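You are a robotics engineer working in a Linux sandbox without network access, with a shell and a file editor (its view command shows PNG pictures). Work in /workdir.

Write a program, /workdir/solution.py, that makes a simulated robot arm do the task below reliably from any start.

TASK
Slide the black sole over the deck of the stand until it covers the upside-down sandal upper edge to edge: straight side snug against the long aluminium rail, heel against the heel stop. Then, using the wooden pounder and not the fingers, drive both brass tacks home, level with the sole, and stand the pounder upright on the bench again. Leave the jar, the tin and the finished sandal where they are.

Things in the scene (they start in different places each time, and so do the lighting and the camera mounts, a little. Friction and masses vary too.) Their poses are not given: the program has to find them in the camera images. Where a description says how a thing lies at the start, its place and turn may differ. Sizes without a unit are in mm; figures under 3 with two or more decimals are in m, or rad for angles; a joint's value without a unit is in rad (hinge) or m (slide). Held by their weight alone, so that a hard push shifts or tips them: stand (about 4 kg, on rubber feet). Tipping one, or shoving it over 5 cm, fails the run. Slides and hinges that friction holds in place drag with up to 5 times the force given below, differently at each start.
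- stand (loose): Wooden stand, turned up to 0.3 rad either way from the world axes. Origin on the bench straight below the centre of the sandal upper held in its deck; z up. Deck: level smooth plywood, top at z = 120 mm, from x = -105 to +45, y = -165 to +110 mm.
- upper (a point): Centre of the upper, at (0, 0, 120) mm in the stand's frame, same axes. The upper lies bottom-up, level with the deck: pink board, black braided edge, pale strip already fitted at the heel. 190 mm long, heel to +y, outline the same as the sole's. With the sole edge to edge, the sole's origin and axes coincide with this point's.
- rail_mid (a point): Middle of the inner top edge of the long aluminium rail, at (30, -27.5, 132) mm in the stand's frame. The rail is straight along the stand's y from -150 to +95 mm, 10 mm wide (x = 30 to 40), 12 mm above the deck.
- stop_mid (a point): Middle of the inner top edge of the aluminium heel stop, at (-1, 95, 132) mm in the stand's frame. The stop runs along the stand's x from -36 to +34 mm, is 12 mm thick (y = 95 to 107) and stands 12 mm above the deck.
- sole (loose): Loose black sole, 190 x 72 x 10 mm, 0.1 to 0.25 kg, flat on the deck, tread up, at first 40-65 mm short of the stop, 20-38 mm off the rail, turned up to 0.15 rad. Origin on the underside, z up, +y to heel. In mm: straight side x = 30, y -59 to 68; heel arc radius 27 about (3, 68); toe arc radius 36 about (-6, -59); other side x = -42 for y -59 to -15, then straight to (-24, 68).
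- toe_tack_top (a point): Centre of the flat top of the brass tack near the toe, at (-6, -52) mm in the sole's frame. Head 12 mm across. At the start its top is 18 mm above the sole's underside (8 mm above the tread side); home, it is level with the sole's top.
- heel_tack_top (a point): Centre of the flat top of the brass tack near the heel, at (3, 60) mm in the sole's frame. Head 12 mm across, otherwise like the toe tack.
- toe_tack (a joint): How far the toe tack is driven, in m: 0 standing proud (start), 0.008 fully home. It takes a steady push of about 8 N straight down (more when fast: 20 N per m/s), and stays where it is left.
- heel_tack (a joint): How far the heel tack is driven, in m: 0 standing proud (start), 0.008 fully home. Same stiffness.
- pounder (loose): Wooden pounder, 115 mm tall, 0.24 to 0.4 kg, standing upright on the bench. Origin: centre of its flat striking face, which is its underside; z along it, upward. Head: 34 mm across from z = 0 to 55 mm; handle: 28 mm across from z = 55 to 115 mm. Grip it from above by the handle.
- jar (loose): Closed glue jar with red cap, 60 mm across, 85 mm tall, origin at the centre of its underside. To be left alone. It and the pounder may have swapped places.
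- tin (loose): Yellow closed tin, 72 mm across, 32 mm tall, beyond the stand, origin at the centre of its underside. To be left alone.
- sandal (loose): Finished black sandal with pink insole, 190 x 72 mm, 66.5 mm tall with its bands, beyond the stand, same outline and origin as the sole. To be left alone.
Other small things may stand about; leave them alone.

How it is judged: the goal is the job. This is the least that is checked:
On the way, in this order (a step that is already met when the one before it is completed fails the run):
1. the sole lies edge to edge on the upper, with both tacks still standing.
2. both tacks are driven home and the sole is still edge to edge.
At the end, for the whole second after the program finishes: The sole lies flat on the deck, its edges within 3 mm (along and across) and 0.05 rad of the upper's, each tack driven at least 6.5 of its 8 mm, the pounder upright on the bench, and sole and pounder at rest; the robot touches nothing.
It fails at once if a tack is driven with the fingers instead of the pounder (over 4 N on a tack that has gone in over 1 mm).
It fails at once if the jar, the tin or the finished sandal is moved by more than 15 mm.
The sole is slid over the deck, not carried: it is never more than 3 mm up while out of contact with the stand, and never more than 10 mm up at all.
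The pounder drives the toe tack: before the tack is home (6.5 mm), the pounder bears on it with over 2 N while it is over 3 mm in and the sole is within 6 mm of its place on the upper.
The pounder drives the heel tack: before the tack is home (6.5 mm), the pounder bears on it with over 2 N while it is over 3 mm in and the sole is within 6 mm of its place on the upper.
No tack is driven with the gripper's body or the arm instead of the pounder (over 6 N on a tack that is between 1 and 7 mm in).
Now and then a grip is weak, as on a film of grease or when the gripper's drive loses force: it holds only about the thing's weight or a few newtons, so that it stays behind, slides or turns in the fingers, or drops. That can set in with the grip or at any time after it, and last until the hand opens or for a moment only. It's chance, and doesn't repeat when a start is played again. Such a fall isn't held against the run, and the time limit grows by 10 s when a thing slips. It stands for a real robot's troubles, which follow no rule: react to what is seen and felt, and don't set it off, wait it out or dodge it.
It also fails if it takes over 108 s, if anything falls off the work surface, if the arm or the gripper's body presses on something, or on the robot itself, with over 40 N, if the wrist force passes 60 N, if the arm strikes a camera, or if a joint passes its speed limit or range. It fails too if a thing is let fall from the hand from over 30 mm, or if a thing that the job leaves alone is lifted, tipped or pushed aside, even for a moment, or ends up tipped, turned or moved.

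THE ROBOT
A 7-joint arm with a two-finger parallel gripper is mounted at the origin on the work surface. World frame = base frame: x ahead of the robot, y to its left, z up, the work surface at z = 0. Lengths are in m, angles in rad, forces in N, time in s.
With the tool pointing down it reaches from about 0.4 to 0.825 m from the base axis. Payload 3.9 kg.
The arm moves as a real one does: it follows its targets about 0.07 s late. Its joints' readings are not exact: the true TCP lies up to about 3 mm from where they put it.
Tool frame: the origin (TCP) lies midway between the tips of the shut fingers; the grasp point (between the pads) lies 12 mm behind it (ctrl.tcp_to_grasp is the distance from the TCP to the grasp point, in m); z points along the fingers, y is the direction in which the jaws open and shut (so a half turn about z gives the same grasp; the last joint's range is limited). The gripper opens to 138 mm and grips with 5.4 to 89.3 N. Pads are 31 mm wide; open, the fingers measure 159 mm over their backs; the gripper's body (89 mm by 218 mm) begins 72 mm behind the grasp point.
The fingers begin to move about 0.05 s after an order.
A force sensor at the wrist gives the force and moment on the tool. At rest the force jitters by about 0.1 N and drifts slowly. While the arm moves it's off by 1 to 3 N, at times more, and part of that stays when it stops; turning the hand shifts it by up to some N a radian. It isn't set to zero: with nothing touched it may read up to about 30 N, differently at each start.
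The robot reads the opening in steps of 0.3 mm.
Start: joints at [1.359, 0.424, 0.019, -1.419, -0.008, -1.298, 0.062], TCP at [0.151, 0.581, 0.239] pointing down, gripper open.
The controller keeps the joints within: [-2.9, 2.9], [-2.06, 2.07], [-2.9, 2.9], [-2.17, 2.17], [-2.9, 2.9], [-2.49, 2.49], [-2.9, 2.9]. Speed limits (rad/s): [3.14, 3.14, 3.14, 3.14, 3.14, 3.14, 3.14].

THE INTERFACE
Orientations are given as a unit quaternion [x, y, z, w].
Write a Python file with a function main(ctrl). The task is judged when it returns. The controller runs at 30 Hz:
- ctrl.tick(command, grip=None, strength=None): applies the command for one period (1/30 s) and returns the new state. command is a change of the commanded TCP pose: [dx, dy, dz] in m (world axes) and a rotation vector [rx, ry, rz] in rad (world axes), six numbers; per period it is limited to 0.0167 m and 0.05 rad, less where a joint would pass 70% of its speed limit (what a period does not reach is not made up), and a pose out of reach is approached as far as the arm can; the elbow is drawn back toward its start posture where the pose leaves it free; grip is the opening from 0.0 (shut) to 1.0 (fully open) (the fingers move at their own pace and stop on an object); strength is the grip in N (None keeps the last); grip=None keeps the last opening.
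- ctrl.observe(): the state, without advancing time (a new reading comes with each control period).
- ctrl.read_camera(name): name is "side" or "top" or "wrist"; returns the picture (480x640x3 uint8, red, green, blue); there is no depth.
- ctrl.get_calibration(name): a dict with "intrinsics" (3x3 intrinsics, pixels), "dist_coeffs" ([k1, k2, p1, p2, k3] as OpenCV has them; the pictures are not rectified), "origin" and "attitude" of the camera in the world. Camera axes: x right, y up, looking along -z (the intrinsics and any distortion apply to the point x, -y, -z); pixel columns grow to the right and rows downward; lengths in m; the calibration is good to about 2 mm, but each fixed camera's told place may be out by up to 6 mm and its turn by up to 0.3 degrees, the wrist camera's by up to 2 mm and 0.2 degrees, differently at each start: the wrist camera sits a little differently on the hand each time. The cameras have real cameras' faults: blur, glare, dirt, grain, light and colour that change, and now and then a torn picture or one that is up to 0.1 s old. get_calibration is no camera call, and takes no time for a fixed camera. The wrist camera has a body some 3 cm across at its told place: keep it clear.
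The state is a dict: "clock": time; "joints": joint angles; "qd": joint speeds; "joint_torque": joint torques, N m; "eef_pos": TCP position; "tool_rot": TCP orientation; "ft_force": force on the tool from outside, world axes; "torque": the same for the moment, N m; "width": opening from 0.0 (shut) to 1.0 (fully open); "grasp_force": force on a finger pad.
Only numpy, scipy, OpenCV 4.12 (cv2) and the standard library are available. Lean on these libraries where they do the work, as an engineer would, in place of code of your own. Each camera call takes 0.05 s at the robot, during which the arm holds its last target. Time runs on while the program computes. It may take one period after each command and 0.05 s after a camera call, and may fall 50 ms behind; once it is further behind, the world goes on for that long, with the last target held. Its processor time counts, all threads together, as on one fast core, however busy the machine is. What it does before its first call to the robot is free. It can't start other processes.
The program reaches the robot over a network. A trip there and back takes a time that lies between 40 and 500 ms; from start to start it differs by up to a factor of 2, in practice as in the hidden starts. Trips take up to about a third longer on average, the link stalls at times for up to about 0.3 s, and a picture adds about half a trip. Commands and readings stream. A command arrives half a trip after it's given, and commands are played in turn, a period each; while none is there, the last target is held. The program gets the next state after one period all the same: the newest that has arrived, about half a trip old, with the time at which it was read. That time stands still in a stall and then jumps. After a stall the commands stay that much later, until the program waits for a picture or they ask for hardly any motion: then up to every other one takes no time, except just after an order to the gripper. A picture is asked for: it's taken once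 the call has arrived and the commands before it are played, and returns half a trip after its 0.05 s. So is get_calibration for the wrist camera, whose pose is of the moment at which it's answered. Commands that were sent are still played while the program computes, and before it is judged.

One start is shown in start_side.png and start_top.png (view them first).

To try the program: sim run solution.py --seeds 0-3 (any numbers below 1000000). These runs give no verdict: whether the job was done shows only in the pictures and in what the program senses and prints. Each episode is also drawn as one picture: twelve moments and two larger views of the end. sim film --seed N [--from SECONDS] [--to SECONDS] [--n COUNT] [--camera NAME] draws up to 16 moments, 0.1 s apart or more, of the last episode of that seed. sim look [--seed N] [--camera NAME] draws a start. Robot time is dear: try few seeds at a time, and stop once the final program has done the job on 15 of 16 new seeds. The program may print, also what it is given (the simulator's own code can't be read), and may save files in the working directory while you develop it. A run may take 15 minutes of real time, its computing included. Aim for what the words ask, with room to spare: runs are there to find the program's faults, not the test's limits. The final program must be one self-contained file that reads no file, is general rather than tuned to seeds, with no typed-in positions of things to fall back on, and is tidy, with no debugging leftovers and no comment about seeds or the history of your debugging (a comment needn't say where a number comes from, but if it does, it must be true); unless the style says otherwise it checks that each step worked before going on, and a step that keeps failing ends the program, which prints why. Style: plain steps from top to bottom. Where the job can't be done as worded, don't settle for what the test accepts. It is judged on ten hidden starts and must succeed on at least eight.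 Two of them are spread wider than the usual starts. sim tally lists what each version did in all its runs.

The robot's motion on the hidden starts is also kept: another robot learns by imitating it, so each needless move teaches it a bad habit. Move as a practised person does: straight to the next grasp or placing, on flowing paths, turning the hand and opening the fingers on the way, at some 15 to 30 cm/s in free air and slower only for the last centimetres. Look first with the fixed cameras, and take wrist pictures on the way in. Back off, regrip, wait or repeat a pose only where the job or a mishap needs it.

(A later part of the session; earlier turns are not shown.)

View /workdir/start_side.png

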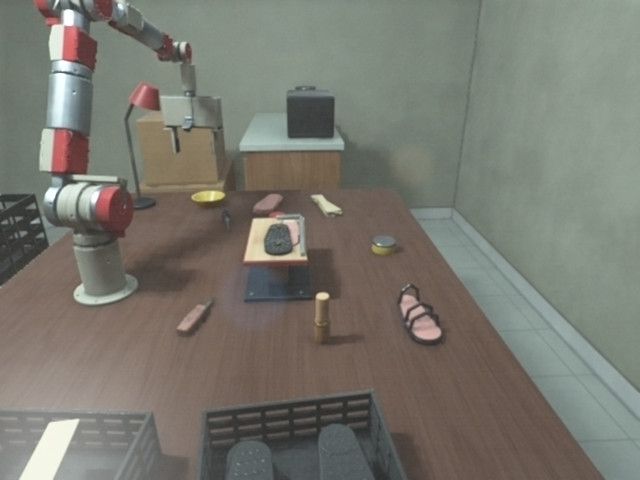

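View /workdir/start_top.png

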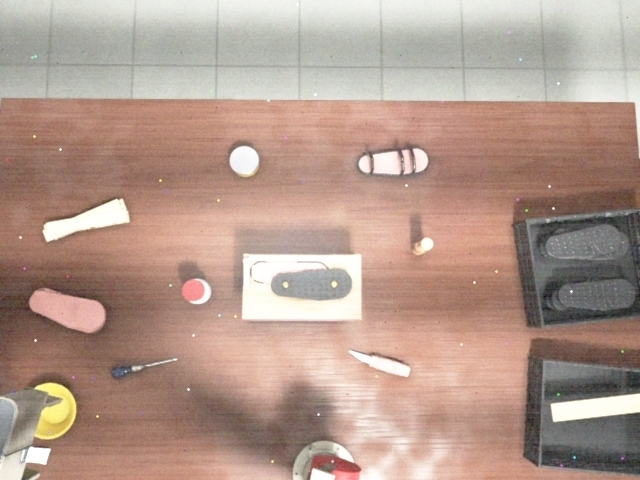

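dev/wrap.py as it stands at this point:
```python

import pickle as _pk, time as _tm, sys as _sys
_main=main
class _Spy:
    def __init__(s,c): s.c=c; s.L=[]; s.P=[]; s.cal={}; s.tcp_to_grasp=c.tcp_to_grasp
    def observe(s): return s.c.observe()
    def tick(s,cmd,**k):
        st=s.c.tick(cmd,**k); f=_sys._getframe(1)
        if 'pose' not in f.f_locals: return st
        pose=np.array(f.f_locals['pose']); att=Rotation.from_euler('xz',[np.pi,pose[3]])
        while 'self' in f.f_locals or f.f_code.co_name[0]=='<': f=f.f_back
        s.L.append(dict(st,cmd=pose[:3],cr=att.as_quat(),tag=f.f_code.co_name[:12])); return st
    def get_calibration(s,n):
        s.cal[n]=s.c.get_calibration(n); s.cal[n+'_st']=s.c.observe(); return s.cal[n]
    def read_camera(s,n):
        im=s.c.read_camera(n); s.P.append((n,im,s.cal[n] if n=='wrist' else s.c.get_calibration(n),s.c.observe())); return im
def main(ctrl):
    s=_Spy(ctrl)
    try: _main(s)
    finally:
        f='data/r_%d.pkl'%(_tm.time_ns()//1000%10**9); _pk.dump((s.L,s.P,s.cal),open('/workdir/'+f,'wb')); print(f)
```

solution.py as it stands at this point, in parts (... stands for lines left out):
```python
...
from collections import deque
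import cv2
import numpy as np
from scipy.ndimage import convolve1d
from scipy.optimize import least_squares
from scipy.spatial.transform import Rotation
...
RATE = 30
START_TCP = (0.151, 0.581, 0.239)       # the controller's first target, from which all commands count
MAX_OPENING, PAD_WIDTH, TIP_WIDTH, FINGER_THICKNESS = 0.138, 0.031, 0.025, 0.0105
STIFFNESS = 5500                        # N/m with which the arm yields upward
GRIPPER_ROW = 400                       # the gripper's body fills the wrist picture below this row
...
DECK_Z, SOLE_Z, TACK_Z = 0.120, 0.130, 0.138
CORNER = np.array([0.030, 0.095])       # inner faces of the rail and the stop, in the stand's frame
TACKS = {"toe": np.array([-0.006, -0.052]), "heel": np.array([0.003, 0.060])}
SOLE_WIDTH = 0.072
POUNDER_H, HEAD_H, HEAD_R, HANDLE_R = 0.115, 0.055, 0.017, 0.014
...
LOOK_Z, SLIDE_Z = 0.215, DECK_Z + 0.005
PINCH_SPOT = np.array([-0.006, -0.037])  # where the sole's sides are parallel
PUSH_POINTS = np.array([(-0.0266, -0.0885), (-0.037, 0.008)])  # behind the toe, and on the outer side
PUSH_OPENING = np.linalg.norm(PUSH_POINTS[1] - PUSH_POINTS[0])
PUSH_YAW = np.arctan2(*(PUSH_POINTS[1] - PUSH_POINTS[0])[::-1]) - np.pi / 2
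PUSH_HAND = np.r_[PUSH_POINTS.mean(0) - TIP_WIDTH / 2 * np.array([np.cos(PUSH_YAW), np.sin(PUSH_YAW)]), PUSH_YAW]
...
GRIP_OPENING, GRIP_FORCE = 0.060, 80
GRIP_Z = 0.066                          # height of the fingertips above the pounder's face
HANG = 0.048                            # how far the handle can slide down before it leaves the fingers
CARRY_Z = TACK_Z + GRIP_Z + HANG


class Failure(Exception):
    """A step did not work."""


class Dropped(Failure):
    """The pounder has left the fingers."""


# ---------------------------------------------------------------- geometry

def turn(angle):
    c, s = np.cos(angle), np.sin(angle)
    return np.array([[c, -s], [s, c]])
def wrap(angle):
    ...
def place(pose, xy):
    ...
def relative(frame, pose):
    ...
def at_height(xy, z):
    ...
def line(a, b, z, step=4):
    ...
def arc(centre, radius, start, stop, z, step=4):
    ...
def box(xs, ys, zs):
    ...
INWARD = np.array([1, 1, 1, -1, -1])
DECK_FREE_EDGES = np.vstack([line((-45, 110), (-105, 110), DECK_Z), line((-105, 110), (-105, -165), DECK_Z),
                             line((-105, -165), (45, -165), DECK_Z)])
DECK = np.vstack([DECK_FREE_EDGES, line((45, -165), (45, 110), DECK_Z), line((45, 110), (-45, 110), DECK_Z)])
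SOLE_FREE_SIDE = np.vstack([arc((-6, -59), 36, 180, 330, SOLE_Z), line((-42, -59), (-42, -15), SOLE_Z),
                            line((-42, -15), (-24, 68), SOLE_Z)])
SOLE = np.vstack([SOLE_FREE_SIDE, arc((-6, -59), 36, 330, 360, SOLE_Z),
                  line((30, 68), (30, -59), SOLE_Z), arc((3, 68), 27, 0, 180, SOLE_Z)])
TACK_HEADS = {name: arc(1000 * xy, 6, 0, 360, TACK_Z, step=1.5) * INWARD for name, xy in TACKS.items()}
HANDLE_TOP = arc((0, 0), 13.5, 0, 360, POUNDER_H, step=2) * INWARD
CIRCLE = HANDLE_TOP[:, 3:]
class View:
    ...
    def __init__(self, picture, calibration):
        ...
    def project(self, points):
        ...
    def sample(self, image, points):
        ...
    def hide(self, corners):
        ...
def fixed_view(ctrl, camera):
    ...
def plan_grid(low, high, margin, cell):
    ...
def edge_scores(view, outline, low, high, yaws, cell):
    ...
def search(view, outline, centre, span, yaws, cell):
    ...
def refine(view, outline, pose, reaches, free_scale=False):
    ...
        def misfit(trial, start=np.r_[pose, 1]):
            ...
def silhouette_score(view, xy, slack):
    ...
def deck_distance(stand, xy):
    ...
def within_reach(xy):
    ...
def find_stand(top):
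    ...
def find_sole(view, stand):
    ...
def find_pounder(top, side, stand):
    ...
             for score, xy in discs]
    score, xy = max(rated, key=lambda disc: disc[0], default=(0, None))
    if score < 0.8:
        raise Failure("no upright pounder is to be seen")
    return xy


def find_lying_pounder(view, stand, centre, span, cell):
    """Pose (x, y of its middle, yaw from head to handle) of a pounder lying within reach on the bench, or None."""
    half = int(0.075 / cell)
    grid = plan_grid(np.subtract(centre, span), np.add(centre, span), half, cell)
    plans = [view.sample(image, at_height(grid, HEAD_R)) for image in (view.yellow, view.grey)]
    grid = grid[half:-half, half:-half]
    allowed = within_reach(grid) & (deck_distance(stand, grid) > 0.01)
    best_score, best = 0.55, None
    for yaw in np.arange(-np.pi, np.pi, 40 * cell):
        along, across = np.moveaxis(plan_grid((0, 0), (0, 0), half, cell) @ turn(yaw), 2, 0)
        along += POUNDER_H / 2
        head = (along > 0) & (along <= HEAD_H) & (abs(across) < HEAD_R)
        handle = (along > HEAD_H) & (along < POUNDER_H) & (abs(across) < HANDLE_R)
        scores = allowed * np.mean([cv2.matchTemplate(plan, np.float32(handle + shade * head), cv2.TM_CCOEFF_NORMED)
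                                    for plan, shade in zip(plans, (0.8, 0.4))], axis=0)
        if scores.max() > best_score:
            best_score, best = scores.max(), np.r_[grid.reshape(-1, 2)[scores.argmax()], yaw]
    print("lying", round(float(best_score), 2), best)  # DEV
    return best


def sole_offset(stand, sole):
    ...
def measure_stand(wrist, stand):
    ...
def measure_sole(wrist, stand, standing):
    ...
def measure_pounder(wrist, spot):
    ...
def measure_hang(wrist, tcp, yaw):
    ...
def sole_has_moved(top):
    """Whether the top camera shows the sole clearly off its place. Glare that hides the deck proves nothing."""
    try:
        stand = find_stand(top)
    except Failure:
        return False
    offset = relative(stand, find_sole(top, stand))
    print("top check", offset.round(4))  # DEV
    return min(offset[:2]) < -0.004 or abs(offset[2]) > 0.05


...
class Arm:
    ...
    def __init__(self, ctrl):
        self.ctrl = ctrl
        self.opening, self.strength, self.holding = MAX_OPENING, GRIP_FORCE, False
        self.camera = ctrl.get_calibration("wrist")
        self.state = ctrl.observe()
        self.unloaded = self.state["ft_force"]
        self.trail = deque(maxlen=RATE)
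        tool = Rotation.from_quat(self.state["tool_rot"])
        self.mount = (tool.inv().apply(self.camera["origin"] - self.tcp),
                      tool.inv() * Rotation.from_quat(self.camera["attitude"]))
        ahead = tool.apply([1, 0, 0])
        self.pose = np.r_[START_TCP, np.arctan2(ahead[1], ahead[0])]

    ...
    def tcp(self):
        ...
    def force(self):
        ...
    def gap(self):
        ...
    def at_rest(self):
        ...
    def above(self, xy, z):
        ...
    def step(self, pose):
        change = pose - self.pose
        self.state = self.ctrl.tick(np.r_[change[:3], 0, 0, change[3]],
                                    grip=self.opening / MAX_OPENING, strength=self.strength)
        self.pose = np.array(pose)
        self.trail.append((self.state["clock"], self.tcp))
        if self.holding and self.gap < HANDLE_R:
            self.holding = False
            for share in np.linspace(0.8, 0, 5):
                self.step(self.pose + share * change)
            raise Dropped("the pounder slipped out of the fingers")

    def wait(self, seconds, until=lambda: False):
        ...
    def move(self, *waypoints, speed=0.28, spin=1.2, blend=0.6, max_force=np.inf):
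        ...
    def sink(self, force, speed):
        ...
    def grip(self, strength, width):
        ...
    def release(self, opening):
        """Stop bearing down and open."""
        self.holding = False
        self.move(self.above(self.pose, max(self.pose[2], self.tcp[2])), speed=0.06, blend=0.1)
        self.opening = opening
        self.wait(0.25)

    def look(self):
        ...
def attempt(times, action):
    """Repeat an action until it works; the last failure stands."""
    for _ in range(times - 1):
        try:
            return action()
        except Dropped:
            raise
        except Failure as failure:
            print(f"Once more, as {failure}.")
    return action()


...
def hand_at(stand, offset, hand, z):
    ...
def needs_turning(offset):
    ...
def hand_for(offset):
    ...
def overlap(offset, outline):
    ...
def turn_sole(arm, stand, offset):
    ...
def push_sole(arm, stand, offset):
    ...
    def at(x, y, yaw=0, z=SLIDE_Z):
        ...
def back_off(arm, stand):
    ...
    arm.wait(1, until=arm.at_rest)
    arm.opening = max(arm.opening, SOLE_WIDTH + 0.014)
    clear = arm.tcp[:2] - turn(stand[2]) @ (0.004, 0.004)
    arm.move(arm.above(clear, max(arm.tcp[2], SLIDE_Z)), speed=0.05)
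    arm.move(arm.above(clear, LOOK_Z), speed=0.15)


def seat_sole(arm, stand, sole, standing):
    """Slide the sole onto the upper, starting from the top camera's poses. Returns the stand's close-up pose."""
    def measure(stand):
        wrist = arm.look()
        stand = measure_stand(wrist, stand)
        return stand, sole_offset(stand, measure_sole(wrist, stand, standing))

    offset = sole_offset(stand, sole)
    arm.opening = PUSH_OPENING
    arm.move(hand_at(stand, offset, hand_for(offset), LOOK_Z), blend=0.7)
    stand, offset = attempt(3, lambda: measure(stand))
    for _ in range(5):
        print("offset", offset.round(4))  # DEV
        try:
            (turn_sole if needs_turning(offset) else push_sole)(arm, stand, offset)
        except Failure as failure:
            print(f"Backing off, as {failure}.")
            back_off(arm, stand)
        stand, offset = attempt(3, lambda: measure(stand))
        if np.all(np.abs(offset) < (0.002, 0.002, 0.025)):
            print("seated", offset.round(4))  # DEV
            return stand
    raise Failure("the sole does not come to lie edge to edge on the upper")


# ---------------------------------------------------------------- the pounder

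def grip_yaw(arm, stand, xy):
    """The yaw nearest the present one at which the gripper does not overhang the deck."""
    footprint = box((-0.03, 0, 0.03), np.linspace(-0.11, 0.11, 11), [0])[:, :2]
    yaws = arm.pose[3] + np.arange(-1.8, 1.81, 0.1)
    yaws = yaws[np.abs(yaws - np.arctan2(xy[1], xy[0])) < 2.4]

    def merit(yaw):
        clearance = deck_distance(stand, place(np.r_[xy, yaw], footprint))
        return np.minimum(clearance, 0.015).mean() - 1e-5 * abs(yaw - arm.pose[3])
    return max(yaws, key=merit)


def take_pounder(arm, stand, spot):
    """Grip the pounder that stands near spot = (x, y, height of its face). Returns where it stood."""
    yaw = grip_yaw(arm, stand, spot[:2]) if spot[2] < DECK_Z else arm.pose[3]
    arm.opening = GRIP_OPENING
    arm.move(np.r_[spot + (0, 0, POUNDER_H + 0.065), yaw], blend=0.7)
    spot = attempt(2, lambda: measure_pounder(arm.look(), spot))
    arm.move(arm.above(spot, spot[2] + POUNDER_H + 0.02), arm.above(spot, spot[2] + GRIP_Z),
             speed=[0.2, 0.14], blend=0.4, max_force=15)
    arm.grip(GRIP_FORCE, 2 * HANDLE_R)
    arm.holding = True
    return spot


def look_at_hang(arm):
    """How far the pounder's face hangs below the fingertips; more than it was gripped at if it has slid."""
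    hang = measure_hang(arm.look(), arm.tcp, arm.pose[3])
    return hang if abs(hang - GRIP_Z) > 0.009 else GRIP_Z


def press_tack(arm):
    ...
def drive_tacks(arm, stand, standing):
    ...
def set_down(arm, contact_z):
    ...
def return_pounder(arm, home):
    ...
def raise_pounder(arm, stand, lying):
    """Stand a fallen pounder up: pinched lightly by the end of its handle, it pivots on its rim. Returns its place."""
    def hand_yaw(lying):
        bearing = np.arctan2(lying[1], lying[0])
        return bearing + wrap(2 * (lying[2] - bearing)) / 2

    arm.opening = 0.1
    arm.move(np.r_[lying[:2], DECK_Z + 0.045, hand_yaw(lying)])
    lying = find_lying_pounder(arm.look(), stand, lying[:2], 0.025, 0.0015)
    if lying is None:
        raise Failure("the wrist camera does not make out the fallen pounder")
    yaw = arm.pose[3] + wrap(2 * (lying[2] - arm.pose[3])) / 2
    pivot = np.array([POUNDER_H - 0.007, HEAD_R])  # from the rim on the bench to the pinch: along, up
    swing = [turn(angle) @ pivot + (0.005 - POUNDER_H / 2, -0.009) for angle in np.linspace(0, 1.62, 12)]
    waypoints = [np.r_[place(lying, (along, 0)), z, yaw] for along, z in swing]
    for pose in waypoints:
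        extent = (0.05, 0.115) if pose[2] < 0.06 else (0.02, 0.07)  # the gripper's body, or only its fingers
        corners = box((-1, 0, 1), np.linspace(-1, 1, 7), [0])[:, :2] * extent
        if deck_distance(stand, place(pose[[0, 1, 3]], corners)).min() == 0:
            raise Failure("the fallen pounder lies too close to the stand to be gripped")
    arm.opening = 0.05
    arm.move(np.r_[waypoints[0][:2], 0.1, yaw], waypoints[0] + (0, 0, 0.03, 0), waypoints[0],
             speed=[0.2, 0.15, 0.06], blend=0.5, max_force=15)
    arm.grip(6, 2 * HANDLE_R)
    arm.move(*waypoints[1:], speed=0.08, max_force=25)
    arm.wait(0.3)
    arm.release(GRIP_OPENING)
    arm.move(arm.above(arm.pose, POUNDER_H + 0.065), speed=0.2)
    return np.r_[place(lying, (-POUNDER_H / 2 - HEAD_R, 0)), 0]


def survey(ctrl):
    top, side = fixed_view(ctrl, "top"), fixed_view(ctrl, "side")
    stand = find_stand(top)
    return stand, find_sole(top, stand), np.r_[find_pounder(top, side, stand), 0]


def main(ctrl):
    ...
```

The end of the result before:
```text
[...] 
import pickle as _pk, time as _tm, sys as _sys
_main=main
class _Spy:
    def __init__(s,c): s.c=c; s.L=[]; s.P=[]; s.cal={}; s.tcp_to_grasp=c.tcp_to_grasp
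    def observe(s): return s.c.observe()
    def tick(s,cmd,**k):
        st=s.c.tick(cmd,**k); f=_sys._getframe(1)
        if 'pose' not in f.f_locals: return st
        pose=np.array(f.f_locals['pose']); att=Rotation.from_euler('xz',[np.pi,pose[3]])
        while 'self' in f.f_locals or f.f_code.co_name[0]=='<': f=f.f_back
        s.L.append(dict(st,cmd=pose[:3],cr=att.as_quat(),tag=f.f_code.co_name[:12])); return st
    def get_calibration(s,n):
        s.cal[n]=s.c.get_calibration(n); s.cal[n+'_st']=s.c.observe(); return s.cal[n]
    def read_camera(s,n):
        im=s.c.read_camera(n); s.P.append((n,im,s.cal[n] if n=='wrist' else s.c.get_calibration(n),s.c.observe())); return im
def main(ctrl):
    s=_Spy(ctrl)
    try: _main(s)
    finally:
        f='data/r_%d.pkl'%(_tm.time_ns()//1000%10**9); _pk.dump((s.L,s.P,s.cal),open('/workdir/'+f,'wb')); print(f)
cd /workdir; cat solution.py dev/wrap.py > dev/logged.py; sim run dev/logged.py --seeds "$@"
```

```bash
cd /workdir && cp solution.py dev/v_before_recovery.py && python3 - <<'EOF'
s=open('solution.py').read()
def rep(a,b):
    global s
    assert s.count(a)==1,(s.count(a),a)
    s=s.replace(a,b)
rep('''def find_lying_pounder(view, stand, centre, span, cell):
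    """Pose (x, y of its middle, yaw from head to handle) of a pounder lying within reach on the bench, or None."""''',
'''def find_lying_pounder(view, stand, centre, span, cell):
    """The best pose (x, y of its middle, yaw from head to handle) for a pounder lying on the bench, and its score."""''')
rep("best_score, best = 0.55, None","best_score, best = 0, None")
rep('''best)  # DEV
    return best
''','''best)  # DEV
    return best, best_score
''')
rep("min(offset[:2]) < -0.004 or abs(offset[2]) > 0.05","min(offset[:2]) < -0.005 or abs(offset[2]) > 0.06")
rep('''        self.pose = np.r_[START_TCP, np.arctan2(ahead[1], ahead[0])]
''','''        self.start = self.pose = np.r_[START_TCP, np.arctan2(ahead[1], ahead[0])]
''')
rep('''    """The pounder has left the fingers."""
''','''    """The pounder has left the fingers above the point xy."""

    def __init__(self, xy):
        super().__init__("the pounder slipped out of the fingers")
        self.xy = xy
''')
rep('''            self.holding = False
            for share in np.linspace(0.8, 0, 5):
                self.step(self.pose + share * change)
            raise Dropped("the pounder slipped out of the fingers")
''','''            self.holding, xy = False, self.tcp[:2]
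            for share in np.linspace(0.8, 0, 5):
                self.step(self.pose + share * change)
            raise Dropped(xy)
''')
rep('''        except Dropped:
            raise
        except Failure as failure:
            print(f"Once''','''        except Failure as failure:
            print(f"Once''')
a=s.index("def seat_sole("); b=s.index("# ---------------------------------------------------------------- the pounder")
s=s[:a]+'''def seat_sole(arm, stand, sole, standing):
    """Slide the sole onto the upper, starting from rough poses. Returns the stand's close-up pose."""
    def measure(stand):
        wrist = arm.look()
        stand = measure_stand(wrist, stand)
        return stand, sole_offset(stand, measure_sole(wrist, stand, standing))

    offset = sole_offset(stand, sole)
    look = hand_at(stand, offset, hand_for(offset), LOOK_Z)
    rise = [arm.above(arm.pose, LOOK_Z)] if arm.pose[2] < LOOK_Z else []
    arm.opening = PUSH_OPENING
    arm.move(*rise, look, blend=0.7)
    for tries_left in range(5, -1, -1):
        stand, offset = attempt(3, lambda: measure(stand))
        print("offset", offset.round(4))  # DEV
        if np.all(np.abs(offset) < (0.002, 0.002, 0.025)):
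            return stand
        if not tries_left:
            raise Failure("the sole does not come to lie edge to edge on the upper")
        try:
            (turn_sole if needs_turning(offset) else push_sole)(arm, stand, offset)
        except Failure as failure:
            print(f"Backing off, as {failure}.")
            back_off(arm, stand)


'''+s[b:]
a=s.index("def take_pounder("); b=s.index("def look_at_hang(")
s=s[:a]+'''def approach_pounder(arm, stand, spot):
    """Come above the pounder that stands near spot = (x, y, height of its face). Returns just where it stands."""
    yaw = grip_yaw(arm, stand, spot[:2]) if spot[2] < DECK_Z else arm.pose[3]
    look = np.r_[spot + (0, 0, POUNDER_H + 0.065), yaw]
    rise = [arm.above(arm.pose, look[2])] if arm.pose[2] < look[2] else []
    arm.opening = GRIP_OPENING
    arm.move(*rise, look, blend=0.7)
    return attempt(2, lambda: measure_pounder(arm.look(), spot))


def grip_pounder(arm, spot):
    arm.move(arm.above(spot, spot[2] + POUNDER_H + 0.02), arm.above(spot, spot[2] + GRIP_Z),
             speed=[0.2, 0.14], blend=0.4, max_force=15)
    arm.grip(GRIP_FORCE, 2 * HANDLE_R)
    arm.holding = True


'''+s[b:]
rep('''    arm.move(np.r_[lying[:2], DECK_Z + 0.045, hand_yaw(lying)])
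    lying = find_lying_pounder(arm.look(), stand, lying[:2], 0.025, 0.0015)
    if lying is None:
''','''    arm.move(np.r_[lying[:2], LOOK_Z, yaw], np.r_[lying[:2], DECK_Z + 0.045, yaw])
    lying, score = find_lying_pounder(arm.look(), stand, lying[:2], 0.025, 0.0015)
    if score < 0.45:
''')
rep('''    def hand_yaw(lying):
        bearing = np.arctan2(lying[1], lying[0])
        return bearing + wrap(2 * (lying[2] - bearing)) / 2

    arm.opening = 0.1
''','''    bearing = np.arctan2(lying[1], lying[0])
    yaw = bearing + wrap(2 * (lying[2] - bearing)) / 2
    arm.opening = 0.1
''')
rep("yaw = arm.pose[3] + wrap(2 * (lying[2] - arm.pose[3])) / 2","yaw += wrap(2 * (lying[2] - yaw)) / 2")
a=s.index("def survey(")
s=s[:a]+'''def search_pounder(arm, stand):
    """Clear the fixed cameras' view and find the pounder on the bench, standing it up if it has fallen over."""
    arm.release(GRIP_OPENING)
    arm.move(arm.above(arm.pose, max(arm.pose[2], arm.start[2])), arm.start)
    top, side = fixed_view(arm.ctrl, "top"), fixed_view(arm.ctrl, "side")
    lying, score = find_lying_pounder(top, stand, (0.52, 0), (0.3, 0.56), 0.004)
    return raise_pounder(arm, stand, lying) if score > 0.77 else np.r_[find_pounder(top, side, stand), 0]


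def pound_tacks(arm, stand, spot, standing):
    """Fetch the pounder, drive the tacks and stand it on the bench. Returns whether it was dropped on the deck."""
    home, hit_deck = spot, False
    for _ in range(5):
        try:
            spot = approach_pounder(arm, stand, search_pounder(arm, stand) if spot is None else spot)
            if spot[2] < DECK_Z:
                home = spot
                if not standing:
                    return hit_deck
            grip_pounder(arm, spot)
            if standing:
                drive_tacks(arm, stand, standing)
            return_pounder(arm, home)
            return hit_deck
        except Dropped as drop:
            print(f"Going back for it, as {drop}.")
            on_deck = deck_distance(stand, drop.xy) == 0
            spot, hit_deck = np.r_[drop.xy, SOLE_Z if on_deck else 0], hit_deck or on_deck
        except Failure as failure:
            print(f"Fetching the pounder anew, as {failure}.")
            spot = home if arm.holding else None
            if arm.holding:
                return_pounder(arm, home)
    raise Failure("the work with the pounder keeps going wrong")


# ---------------------------------------------------------------- the job

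def survey(ctrl):
    """Rough poses of the stand, the sole and the pounder, from the fixed cameras."""
    top, side = fixed_view(ctrl, "top"), fixed_view(ctrl, "side")
    stand = find_stand(top)
    return stand, find_sole(top, stand), np.r_[find_pounder(top, side, stand), 0]


def main(ctrl):
    cv2.setNumThreads(1)
    standing = list(TACKS)
    try:
        stand, sole, pounder = attempt(3, lambda: survey(ctrl))
        arm = Arm(ctrl)
        stand = seat_sole(arm, stand, sole, standing)
        hit_deck = pound_tacks(arm, stand, pounder, standing)
        if hit_deck or sole_has_moved(fixed_view(ctrl, "top")):
            print("The sole may have shifted: taking a closer look.")
            seat_sole(arm, stand, stand, standing)
        print("Done: the sole lies on the upper, both tacks are home and the pounder stands on the bench.")
    except Failure as failure:
        print(f"Stopped, as {failure}.")
'''
open('solution.py','w').write(s)
EOF
cat dev/t10.py | head -30
cat > dev/exp3_body.py <<'EOF'

def main(ctrl):
    cv2.setNumThreads(1)
    stand, sole, home = survey(ctrl)
    arm = Arm(ctrl)
    ang=(home[0]*1e4)%6.28
    d=np.array([np.cos(ang),np.sin(ang)])
    if deck_distance(stand,home[:2]+.1*d)<.05 or deck_distance(stand,home[:2]-.06*d)<.04: ang=np.sign(home[1])*.5
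    knock(arm,stand,home,ang)
    print(home, ang, arm.state['clock'])
    try: print(pound_tacks(arm, stand, None, []))
    except Failure as f: print('FAIL', f)
    print(arm.state['clock'])
EOF
cat solution.py dev/knock.py dev/exp3_body.py dev/wrap.py > dev/exp3.py; sim run dev/exp3.py --seeds 3,8
```

```text
from lib import *
import time
for f in open('data/lying.txt').read().split():
    L,P,cal=pickle.load(open(f,'rb')); top=View(P[3][1],P[3][2]); side=View(P[4][1],P[4][2]); st=find_stand(top)
    t=time.process_time(); l=find_lying_pounder(top,st,(.5,0),(.33,.58),.005); print(time.process_time()-t)
    try: print('upright',find_pounder(top,side,st))
    except Failure as e: print(e)
    if l is not None: t=time.process_time(); find_lying_pounder(rview(P[2]),st,l[:2],.025,.0015); print(time.process_time()-t)
    print()
for f in sorted(glob.glob('data/cap_*')):
    d=pickle.load(open(f,'rb')); top=View(d['top'],d['top_cal']); find_lying_pounder(top,find_stand(top),(.5,0),(.33,.58),.005)
seed 3: ran (25.11 s, 0.64 s of it while the program computed)
  peaks (forces smoothed over 0.04 s; joint_speed as a share of its limit): {'wrist_N': 8.93, 'joint_speed': 0.4}
  printed:
    [ 0.384 -0.292  0.   ] 2.919999999999848 6.05
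    lying 0.87 [ 0.288      -0.268       2.93840735]
    lying 0.83 [ 0.2855     -0.263       2.91840735]
    pounder 0.76 0.90 [0.0016 0.0002]
    False
    23.7167
    data/r_984652881.pkl
seed 8: ran (26.82 s, 0.49 s of it while the program computed)
  peaks (forces smoothed over 0.04 s; joint_speed as a share of its limit): {'wrist_N': 9.94, 'joint_speed': 0.34}
  printed:
    [ 0.342 -0.376  0.   ] 3.6800000000003195 6.4083
    lying 0.84 [ 0.256      -0.428      -2.66159265]
    lying 0.64 [ 0.258      -0.4215     -2.60159265]
    pounder 0.85 1.00 [0.0099 0.0216]
    False
    25.4333
    data/r_986078153.pkl
seed 3 drawn, picture: /workdir/pics/film_85_3.png
seed 8 drawn, picture: /workdir/pics/film_85_8.png
2 run
```

View /workdir/pics/film_85_8.png

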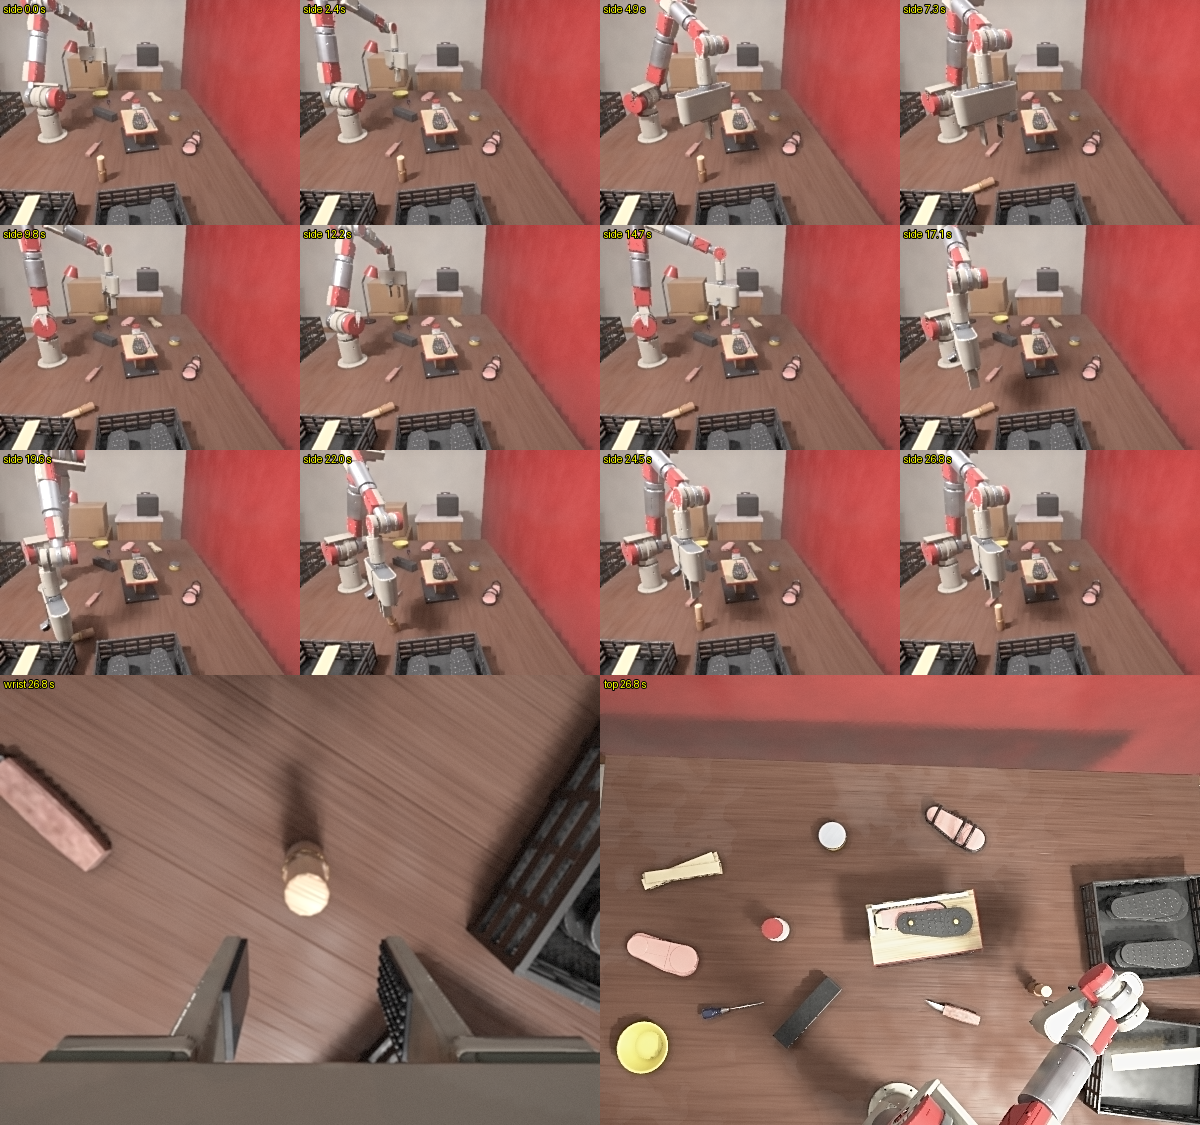

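```bash
cd /workdir && cat > dev/inject.py <<'EOF'

_step=Arm.step; _n=[0]
def _s(self,pose):
    if self.holding: _n[0]+=1
    o=self.opening
    if self.holding and A<=_n[0]<B: self.opening=.034
    try: _step(self,pose)
    finally: self.opening=o
Arm.step=_s
EOF
for c in "1 28 12" "68 85 20"; do set -- $c; (cat solution.py; echo "A,B=$1,$2"; cat dev/inject.py) > dev/exp4.py; sim run dev/exp4.py --seeds $3; done
```

```text
seed 12: ran (35.55 s, 0.89 s of it while the program computed)
  peaks (forces smoothed over 0.04 s; joint_speed as a share of its limit): {'wrist_N': 17.62, 'joint_speed': 0.23}
  printed:
    deck fit 1.00 1.006 [0.0002 0.0006 0.0012]
    sole fit 0.97
    offset [-0.0387 -0.0314 -0.0419]
    deck fit 1.00 1.009 [ 0.0003 -0.0002 -0.0018]
    sole fit 0.99
    offset [-0.0003 -0.0003  0.0005]
    pounder 0.85 1.00 [-0.0032  0.0007]
    Going back for it, as the pounder slipped out of the fingers.
    pounder 0.83 0.98 [-0.0139  0.0071]
    hang [-0.003  0.     0.07 ] 0.53 0.44
    tack 0.204 0.0081 12.4 [-1.6 -0.7 18.8]
    tack 0.204 0.0081 12.8 [-2.7 -0.8 19.2]
    hang [-0.002  0.     0.068] 0.51 0.45
    pounder 0.84 1.00 [0.0002 0.001 ]
    top check [-0.001   0.0015  0.0079]
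    Done: the sole lies on the upper, both tacks are home and the pounder stands on the bench.
seed 12 drawn, picture: /workdir/pics/film_86_12.png
1 run
seed 20: ran (54.14 s, 0.9 s of it while the program computed)
  peaks (forces smoothed over 0.04 s; joint_speed as a share of its limit): {'wrist_N': 44.57, 'joint_speed': 0.3}
  printed:
    deck fit 0.97 1.0 [0.0003 0.0067 0.0012]
    sole fit 0.84
    offset [-0.0302 -0.0629  0.1452]
    deck fit 0.94 1.008 [ 0.0005  0.0002 -0.0023]
    sole fit 1.00
    offset [ 0.0001 -0.0003  0.0007]
    pounder 0.84 1.00 [0.0021 0.008 ]
    hang [-0.001  0.     0.066] 0.62 0.41
    Fetching the pounder anew, as a tack does not go in.
    hang [-0.001  0.     0.086] 0.54 0.41
    pounder 0.83 1.00 [ 0.0004 -0.0007]
    pounder 0.83 1.00 [ 0.0001 -0.0005]
    hang [-0.002  0.     0.07 ] 0.65 0.5
    tack 0.1964 0.0005 0 [-6.8  4.  45.4]
    tack 0.2043 0.0082 13.2 [-2.5  0.9 21.6]
    hang [-0.002  0.     0.07 ] 0.55 0.45
    pounder 0.83 1.00 [ 0.     -0.0001]
    top check [0.001  0.0013 0.0067]
    Done: the sole lies on the upper, both tacks are home and the pounder stands on the bench.
seed 20 drawn, picture: /workdir/pics/film_87_20.png
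1 run
```

```bash
cd /workdir && (cat solution.py; echo "A,B=68,85"; cat dev/inject.py; sed "s/f.f_code.co_name\[0\]=='<'/f.f_code.co_name[0] in '<_'/" dev/wrap.py) > dev/exp4.py; sim run dev/exp4.py --seeds 20; cat dev/show.py
```

```text
seed 20: ran (33.5 s, 0.98 s of it while the program computed)
  peaks (forces smoothed over 0.04 s; joint_speed as a share of its limit): {'wrist_N': 44.14, 'joint_speed': 0.26}
  printed:
    deck fit 0.97 1.0 [0.0003 0.0067 0.0015]
    sole fit 0.81
    offset [-0.0302 -0.0629  0.1455]
    deck fit 0.93 1.008 [ 0.0005  0.0002 -0.0028]
    sole fit 1.00
    offset [ 0.0001 -0.0003  0.0009]
    pounder 0.83 1.00 [0.0017 0.0078]
    hang [-0.002  0.     0.068] 0.63 0.47
    tack 0.2138 0.0003 0 [-8.   2.7 45. ]
    The handle slid in the fingers: taking a new grip.
    tack 0.2038 0.0081 10.3 [-2.9 -0.1 20.1]
    hang [-0.003  0.     0.07 ] 0.55 0.47
    pounder 0.83 1.00 [-0.0006 -0.0009]
    top check [0.0007 0.0005 0.0073]
    Done: the sole lies on the upper, both tacks are home and the pounder stands on the bench.
    data/r_137092666.pkl
seed 20 drawn, picture: /workdir/pics/film_88_20.png
1 run
import pickle,sys,numpy as np,cv2
from scipy.spatial.transform import Rotation as R
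np.set_printoptions(precision=2,suppress=True,linewidth=220)
L,P=pickle.load(open(sys.argv[1],'rb'))[:2]
step=int(sys.argv[2]) if len(sys.argv)>2 else 5
t0,t1=(float(sys.argv[3]),float(sys.argv[4])) if len(sys.argv)>3 else (0,999)
for s in L[::step]:
    if t0<=s['clock']<=t1: print('%6.2f %-8s'%(s['clock'],s['tag']),(s['cmd']*1e3).round(1),((s['eef_pos']-s['cmd'])*1e3),(R.from_quat(s['tool_rot'])*R.from_quat(s['cr']).inv()).as_rotvec(degrees=True),s['ft_force'],s['torque'],'w%.1f g%.0f'%(s['width']*138,s['grasp_force']),'j7 %.2f'%s['joints'][6])
ims=[p[1] for p in P]
while len(ims)%3: ims.append(ims[0]*0)
cv2.imwrite('pics/t.png',np.vstack([np.hstack(ims[i:i+3]) for i in range(0,len(ims),3)])[...,::-1])
```

```bash
cd /workdir && python3 dev/show.py data/r_137092666.pkl 4 18 26 | cut -c1-170
```

```text
 18.02 press_tack [483.7 -53.3 208.2] [-0.32 -0.54  5.52] [-0.05 -0.09 -0.14] [ 2.51  0.17 22.3 ] [0.63 0.62 0.12] w27.0 g80 j7 -0.16
 18.16 press_tack [483.7 -53.3 207.8] [-0.22 -0.47  5.91] [-0.05 -0.14 -0.13] [ 2.47  0.25 22.46] [0.53 0.79 0.13] w27.0 g80 j7 -0.16
 18.27 press_tack [483.7 -53.3 207.4] [-0.18 -0.5   6.27] [-0.05 -0.14 -0.13] [ 2.02  0.33 24.75] [0.58 0.86 0.13] w27.0 g80 j7 -0.16
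 18.41 press_tack [483.7 -53.3 207. ] [-0.14 -0.5   6.61] [-0.06 -0.16 -0.13] [ 1.76  0.74 26.53] [0.64 0.95 0.12] w27.0 g80 j7 -0.16
 18.57 press_tack [483.7 -53.3 206.6] [-0.11 -0.52  7.01] [-0.06 -0.18 -0.13] [ 1.16  0.78 28.77] [0.69 1.05 0.12] w27.0 g80 j7 -0.17
 18.68 press_tack [483.7 -53.3 206.2] [-0.07 -0.53  7.37] [-0.06 -0.19 -0.13] [ 0.92  0.77 30.56] [0.72 1.11 0.12] w27.0 g80 j7 -0.17
 18.83 press_tack [483.7 -53.3 205.8] [-0.02 -0.53  7.75] [-0.06 -0.21 -0.13] [ 0.76  1.13 32.44] [0.77 1.2  0.12] w27.0 g80 j7 -0.17
 18.93 press_tack [483.7 -53.3 205.5] [ 0.01 -0.53  8.09] [-0.06 -0.22 -0.13] [ 0.35  1.06 33.58] [0.8  1.26 0.12] w27.0 g80 j7 -0.17
 19.09 press_tack [483.7 -53.3 205.1] [ 0.08 -0.52  8.46] [-0.07 -0.24 -0.12] [ 0.15  1.33 35.47] [0.84 1.37 0.12] w27.0 g80 j7 -0.17
 19.22 press_tack [483.7 -53.3 204.7] [ 0.15 -0.53  8.83] [-0.07 -0.25 -0.12] [-0.11  1.4  37.01] [0.88 1.44 0.12] w27.0 g80 j7 -0.17
 19.32 press_tack [483.7 -53.3 204.3] [ 0.2  -0.52  9.18] [-0.07 -0.26 -0.12] [-0.43  1.63 38.37] [0.92 1.51 0.12] w27.0 g80 j7 -0.17
 19.48 press_tack [483.7 -53.3 203.9] [ 0.26 -0.54  9.55] [-0.07 -0.28 -0.12] [-0.97  1.73 40.03] [0.95 1.59 0.12] w27.0 g80 j7 -0.17
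 19.61 press_tack [483.7 -53.3 203.6] [ 0.35 -0.54  9.9 ] [-0.07 -0.3  -0.12] [-1.19  1.87 41.24] [0.99 1.68 0.12] w27.0 g80 j7 -0.17
 19.77 press_tack [483.7 -53.3 203.3] [ 0.42 -0.56 10.17] [-0.07 -0.31 -0.11] [-1.57  2.06 43.12] [1.03 1.78 0.12] w27.0 g80 j7 -0.17
 19.90 press_tack [483.7 -53.3 203.1] [ 0.54 -0.55 10.37] [-0.07 -0.32 -0.11] [-2.14  2.41 43.42] [1.05 1.87 0.13] w27.0 g80 j7 -0.17
 20.02 drive_tacks [483.7 -53.3 203.1] [ 0.66 -0.57 10.38] [-0.07 -0.33 -0.11] [-2.31  2.25 43.95] [1.05 1.96 0.13] w27.0 g80 j7 -0.17
 20.16 drive_tacks [483.7 -53.3 209.1] [ 0.67 -0.56  4.37] [-0.07 -0.33 -0.1 ] [-2.66  2.43 44.01] [1.06 1.99 0.13] w27.0 g80 j7 -0.17
 20.28 drive_tacks [483.7 -53.3 213.4] [ 0.64 -0.54  0.  ] [-0.07 -0.33 -0.11] [-2.68  2.34 43.72] [1.06 1.97 0.13] w27.0 g80 j7 -0.17
 20.42 drive_tacks [483.7 -53.3 213.4] [-0.23 -0.54  0.16] [-0.07 -0.17 -0.13] [ 3.44  0.47 26.59] [0.51 0.24 0.12] w27.0 g80 j7 -0.17
 20.54 drive_tacks [483.7 -53.3 213.4] [-0.45 -0.52  0.25] [-0.07 -0.08 -0.13] [ 5.51 -0.01 20.97] [ 0.4  -0.11  0.12] w27.0 g80 j7 -0.17
 20.66 drive_tacks [483.7 -53.3 212.9] [-3.11 -0.42 -1.57] [ 0.02  0.36 -0.22] [ 5.46 -1.84 -1.95] [-0.08 -0.06  0.13] w43.2 g0 j7 -0.17
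 20.83 drive_tacks [483.7 -53.3 205.4] [-1.16 -0.66  6.33] [-0.02  0.06 -0.2 ] [ 5.5  -1.16  1.83] [-0.05 -0.06  0.13] w48.0 g0 j7 -0.17
 20.93 drive_tacks [483.7 -53.3 197.1] [-1.23 -0.42 14.65] [-0.02  0.05 -0.16] [ 5.58 -1.09  0.92] [-0.02 -0.08  0.13] w48.0 g0 j7 -0.17
 21.09 drive_tacks [483.7 -53.3 196. ] [ 1.14 -0.13  8.43] [-0.   -0.2  -0.14] [ 6.05 -1.05  0.51] [-0.02 -0.07  0.13] w48.0 g0 j7 -0.17
 21.21 drive_tacks [483.7 -53.3 196. ] [ 0.94 -0.07  1.14] [ 0.01 -0.16 -0.15] [ 4.96 -0.7  -1.22] [-0.02 -0.04  0.13] w48.0 g0 j7 -0.17
 21.36 drive_tacks [483.7 -53.3 196. ] [ 0.44 -0.23  0.02] [-0.01 -0.11 -0.15] [ 5.18 -0.76 -0.34] [-0.02 -0.07  0.12] w43.5 g0 j7 -0.17
 21.48 drive_tacks [483.7 -53.3 196. ] [ 0.28 -0.3  -0.13] [-0.   -0.1  -0.17] [ 5.67 -0.26 -0.28] [ 0.09 -0.08  0.12] w27.0 g80 j7 -0.17
 21.62 drive_tacks [483.7 -53.3 197.7] [ 0.26 -0.28 -1.82] [-0.01 -0.11 -0.16] [ 5.75 -0.79 -0.36] [-0.02 -0.11  0.12] w27.0 g80 j7 -0.17
 21.76 drive_tacks [483.7 -52.6 205.2] [ 0.18 -1.02 -9.34] [-0.   -0.12 -0.17] [ 5.91 -0.79 -0.46] [-0.02 -0.17  0.11] w27.0 g80 j7 -0.17
 21.88 drive_tacks [484.2 -45.4 214.7] [ -2.    -7.99 -18.84] [ 0.01  0.16 -0.16] [ 6.23 -0.58 -0.41] [-0.   -0.3   0.12] w27.0 g80 j7 -0.17
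 22.02 drive_tacks [485.5 -27.4 218.7] [ -9.02 -25.09 -19.52] [ 0.09  1.25 -0.25] [ 5.07 -1.17 -4.92] [-0.01 -0.02  0.13] w27.0 g80 j7 -0.17
 22.15 drive_tacks [487.1  -3.9 219. ] [ -6.95 -47.61  -7.59] [-0.05  0.5  -1.29] [ 5.3  -1.3  -2.08] [-0.17 -0.06  0.13] w27.0 g80 j7 -0.15
 22.27 drive_tacks [488.7  20.  219. ] [ -5.22 -57.99  -2.13] [-0.39  0.07 -1.3 ] [ 6.76 -4.   -2.28] [-0.44 -0.07  0.14] w27.0 g80 j7 -0.11
 22.40 drive_tacks [490.3  42.  218.5] [ -4.42 -45.62  -2.13] [ 0.14  0.19 -0.62] [ 6.69  0.42 -3.24] [ 0.27 -0.04  0.12] w27.0 g80 j7 -0.06
 22.56 drive_tacks [491.2  55.3 215.5] [ -3.23 -26.72   1.95] [ 0.18  0.01 -0.1 ] [ 6.05 -0.86 -2.34] [-0.1  -0.05  0.13] w27.0 g80 j7 0.00
 22.67 drive_tacks [491.4  58.7 210.6] [ -2.64 -13.58   7.97] [ 0.2  -0.14 -0.17] [ 6.16  0.12 -3.87] [ 0.03 -0.07  0.12] w27.0 g80 j7 0.04
 22.82 drive_tacks [491.4  58.8 207.6] [-1.49  0.62  8.36] [ 0.15 -0.12  0.02] [ 5.68 -0.36 -3.34] [ 0.04 -0.02  0.13] w27.0 g80 j7 0.07
 22.96 drive_tacks [491.4  58.8 207. ] [2.16 2.53 5.61] [ 0.13 -0.39  0.03] [ 6.2  -0.37 -3.32] [ 0.01 -0.07  0.13] w27.0 g80 j7 0.07
 23.06 press_tack [491.4  58.8 205.8] [3.35 2.84 4.4 ] [ 0.15 -0.5   0.04] [ 6.76 -0.23 -3.7 ] [ 0.03 -0.12  0.13] w27.0 g80 j7 0.07
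 23.20 press_tack [491.4  58.8 203.4] [0.7  0.51 4.52] [-0.   -0.1  -0.13] [ 5.57 -1.32 -3.43] [-0.05 -0.04  0.13] w27.0 g80 j7 0.07
 23.37 press_tack [491.4  58.8 201.2] [ 0.26 -0.62  4.08] [-0.08 -0.06 -0.14] [ 5.3  -0.72 -3.41] [-0.02 -0.06  0.13] w27.0 g80 j7 0.07
 23.47 press_tack [491.4  58.8 198.8] [ 0.18 -0.83  5.05] [-0.11 -0.05 -0.12] [ 5.93 -0.65  2.63] [0.05 0.04 0.14] w27.0 g80 j7 0.07
 23.58 press_tack [491.4  58.8 198.2] [ 0.19 -0.81  5.3 ] [-0.1  -0.09 -0.12] [ 4.55 -0.8   9.43] [0.05 0.2  0.13] w27.0 g80 j7 0.07
 23.58 press_tack [491.4  58.8 198. ] [ 0.19 -0.81  5.45] [-0.1  -0.09 -0.12] [ 4.55 -0.8   9.43] [0.05 0.2  0.13] w27.0 g80 j7 0.07
 23.90 press_tack [491.4  58.8 196.8] [ 0.16 -0.82  3.62] [-0.1  -0.09 -0.12] [ 4.96 -0.59  8.32] [0.02 0.15 0.12] w27.0 g80 j7 0.07
 24.02 press_tack [491.4  58.8 195. ] [ 0.13 -0.84  5.45] [-0.1  -0.11 -0.12] [ 4.87 -0.74  8.49] [0.02 0.19 0.13] w27.0 g80 j7 0.06
 24.17 press_tack [491.4  58.8 194.7] [ 0.14 -0.82  5.43] [-0.1  -0.1  -0.12] [ 5.26 -0.98  8.49] [0.02 0.13 0.13] w27.0 g80 j7 0.06
 24.28 press_tack [491.4  58.8 194.4] [ 0.17 -0.8   4.92] [-0.1  -0.1  -0.12] [ 5.26 -0.82  9.19] [0.02 0.22 0.13] w27.0 g80 j7 0.06
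 24.42 press_tack [491.4  58.8 192.1] [ 0.16 -0.8   5.08] [-0.1  -0.09 -0.12] [ 5.05 -0.71  7.97] [0.01 0.14 0.13] w27.0 g80 j7 0.06
 24.57 press_tack [491.4  58.8 191.4] [ 0.16 -0.83  5.39] [-0.1  -0.09 -0.12] [ 4.7  -0.83  8.32] [0.02 0.16 0.12] w27.0 g80 j7 0.06
 24.68 press_tack [491.4  58.8 191.2] [ 0.19 -0.8   5.35] [-0.1  -0.09 -0.12] [ 4.22 -0.59  8.83] [0.   0.25 0.13] w27.0 g80 j7 0.06
 24.82 press_tack [491.4  58.8 190.2] [ 0.26 -0.82  5.44] [-0.1  -0.12 -0.1 ] [ 2.92 -0.62 17.61] [0.15 0.68 0.12] w27.0 g80 j7 0.06
 24.96 return_pound [491.4  58.8 190.4] [ 0.3  -0.84  5.23] [-0.1  -0.14 -0.1 ] [ 2.16 -0.9  19.37] [0.19 0.83 0.13] w27.0 g80 j7 0.06
 25.07 return_pound [491.4  58.8 195.3] [ 0.3  -0.83  0.3 ] [-0.1  -0.15 -0.1 ] [ 1.98 -0.51 19.86] [0.18 0.86 0.13] w27.0 g80 j7 0.06
 25.23 return_pound [491.4  57.9 213.1] [  0.44   0.08 -17.5 ] [-0.09 -0.16 -0.1 ] [ 1.08 -0.36 23.75] [0.23 1.15 0.12] w27.0 g80 j7 0.06
 25.37 return_pound [490.9  49.  236.6] [  0.87   8.98 -40.98] [-0.09 -0.18 -0.1 ] [ 1.49 -0.43 23.19] [0.24 1.09 0.12] w27.0 g80 j7 0.06
 25.49 return_pound [489.7  24.9 249.7] [  1.82  33.01 -53.95] [-0.11 -0.1  -0.12] [ 5.51 -0.6  13.94] [ 0.14 -0.05  0.12] w27.0 g80 j7 0.06
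 25.63 return_pound [488. -10. 252.] [ -4.08  66.79 -47.24] [-0.26  1.31 -0.07] [ 3.69 -1.28 -5.3 ] [0.02 0.05 0.12] w27.0 g80 j7 0.06
 25.74 return_pound [486.2 -47.3 252. ] [  0.15  99.78 -27.97] [-0.13  0.9   0.16] [ 4.86  1.54 -3.13] [ 0.18 -0.03  0.12] w27.0 g80 j7 0.04
 25.89 return_pound [484.3 -84.6 252. ] [  2.54 112.27 -11.29] [-0.08  0.64  0.21] [ 5.95  0.22 -2.08] [ 0.12 -0.06  0.13] w27.0 g80 j7 -0.01
```

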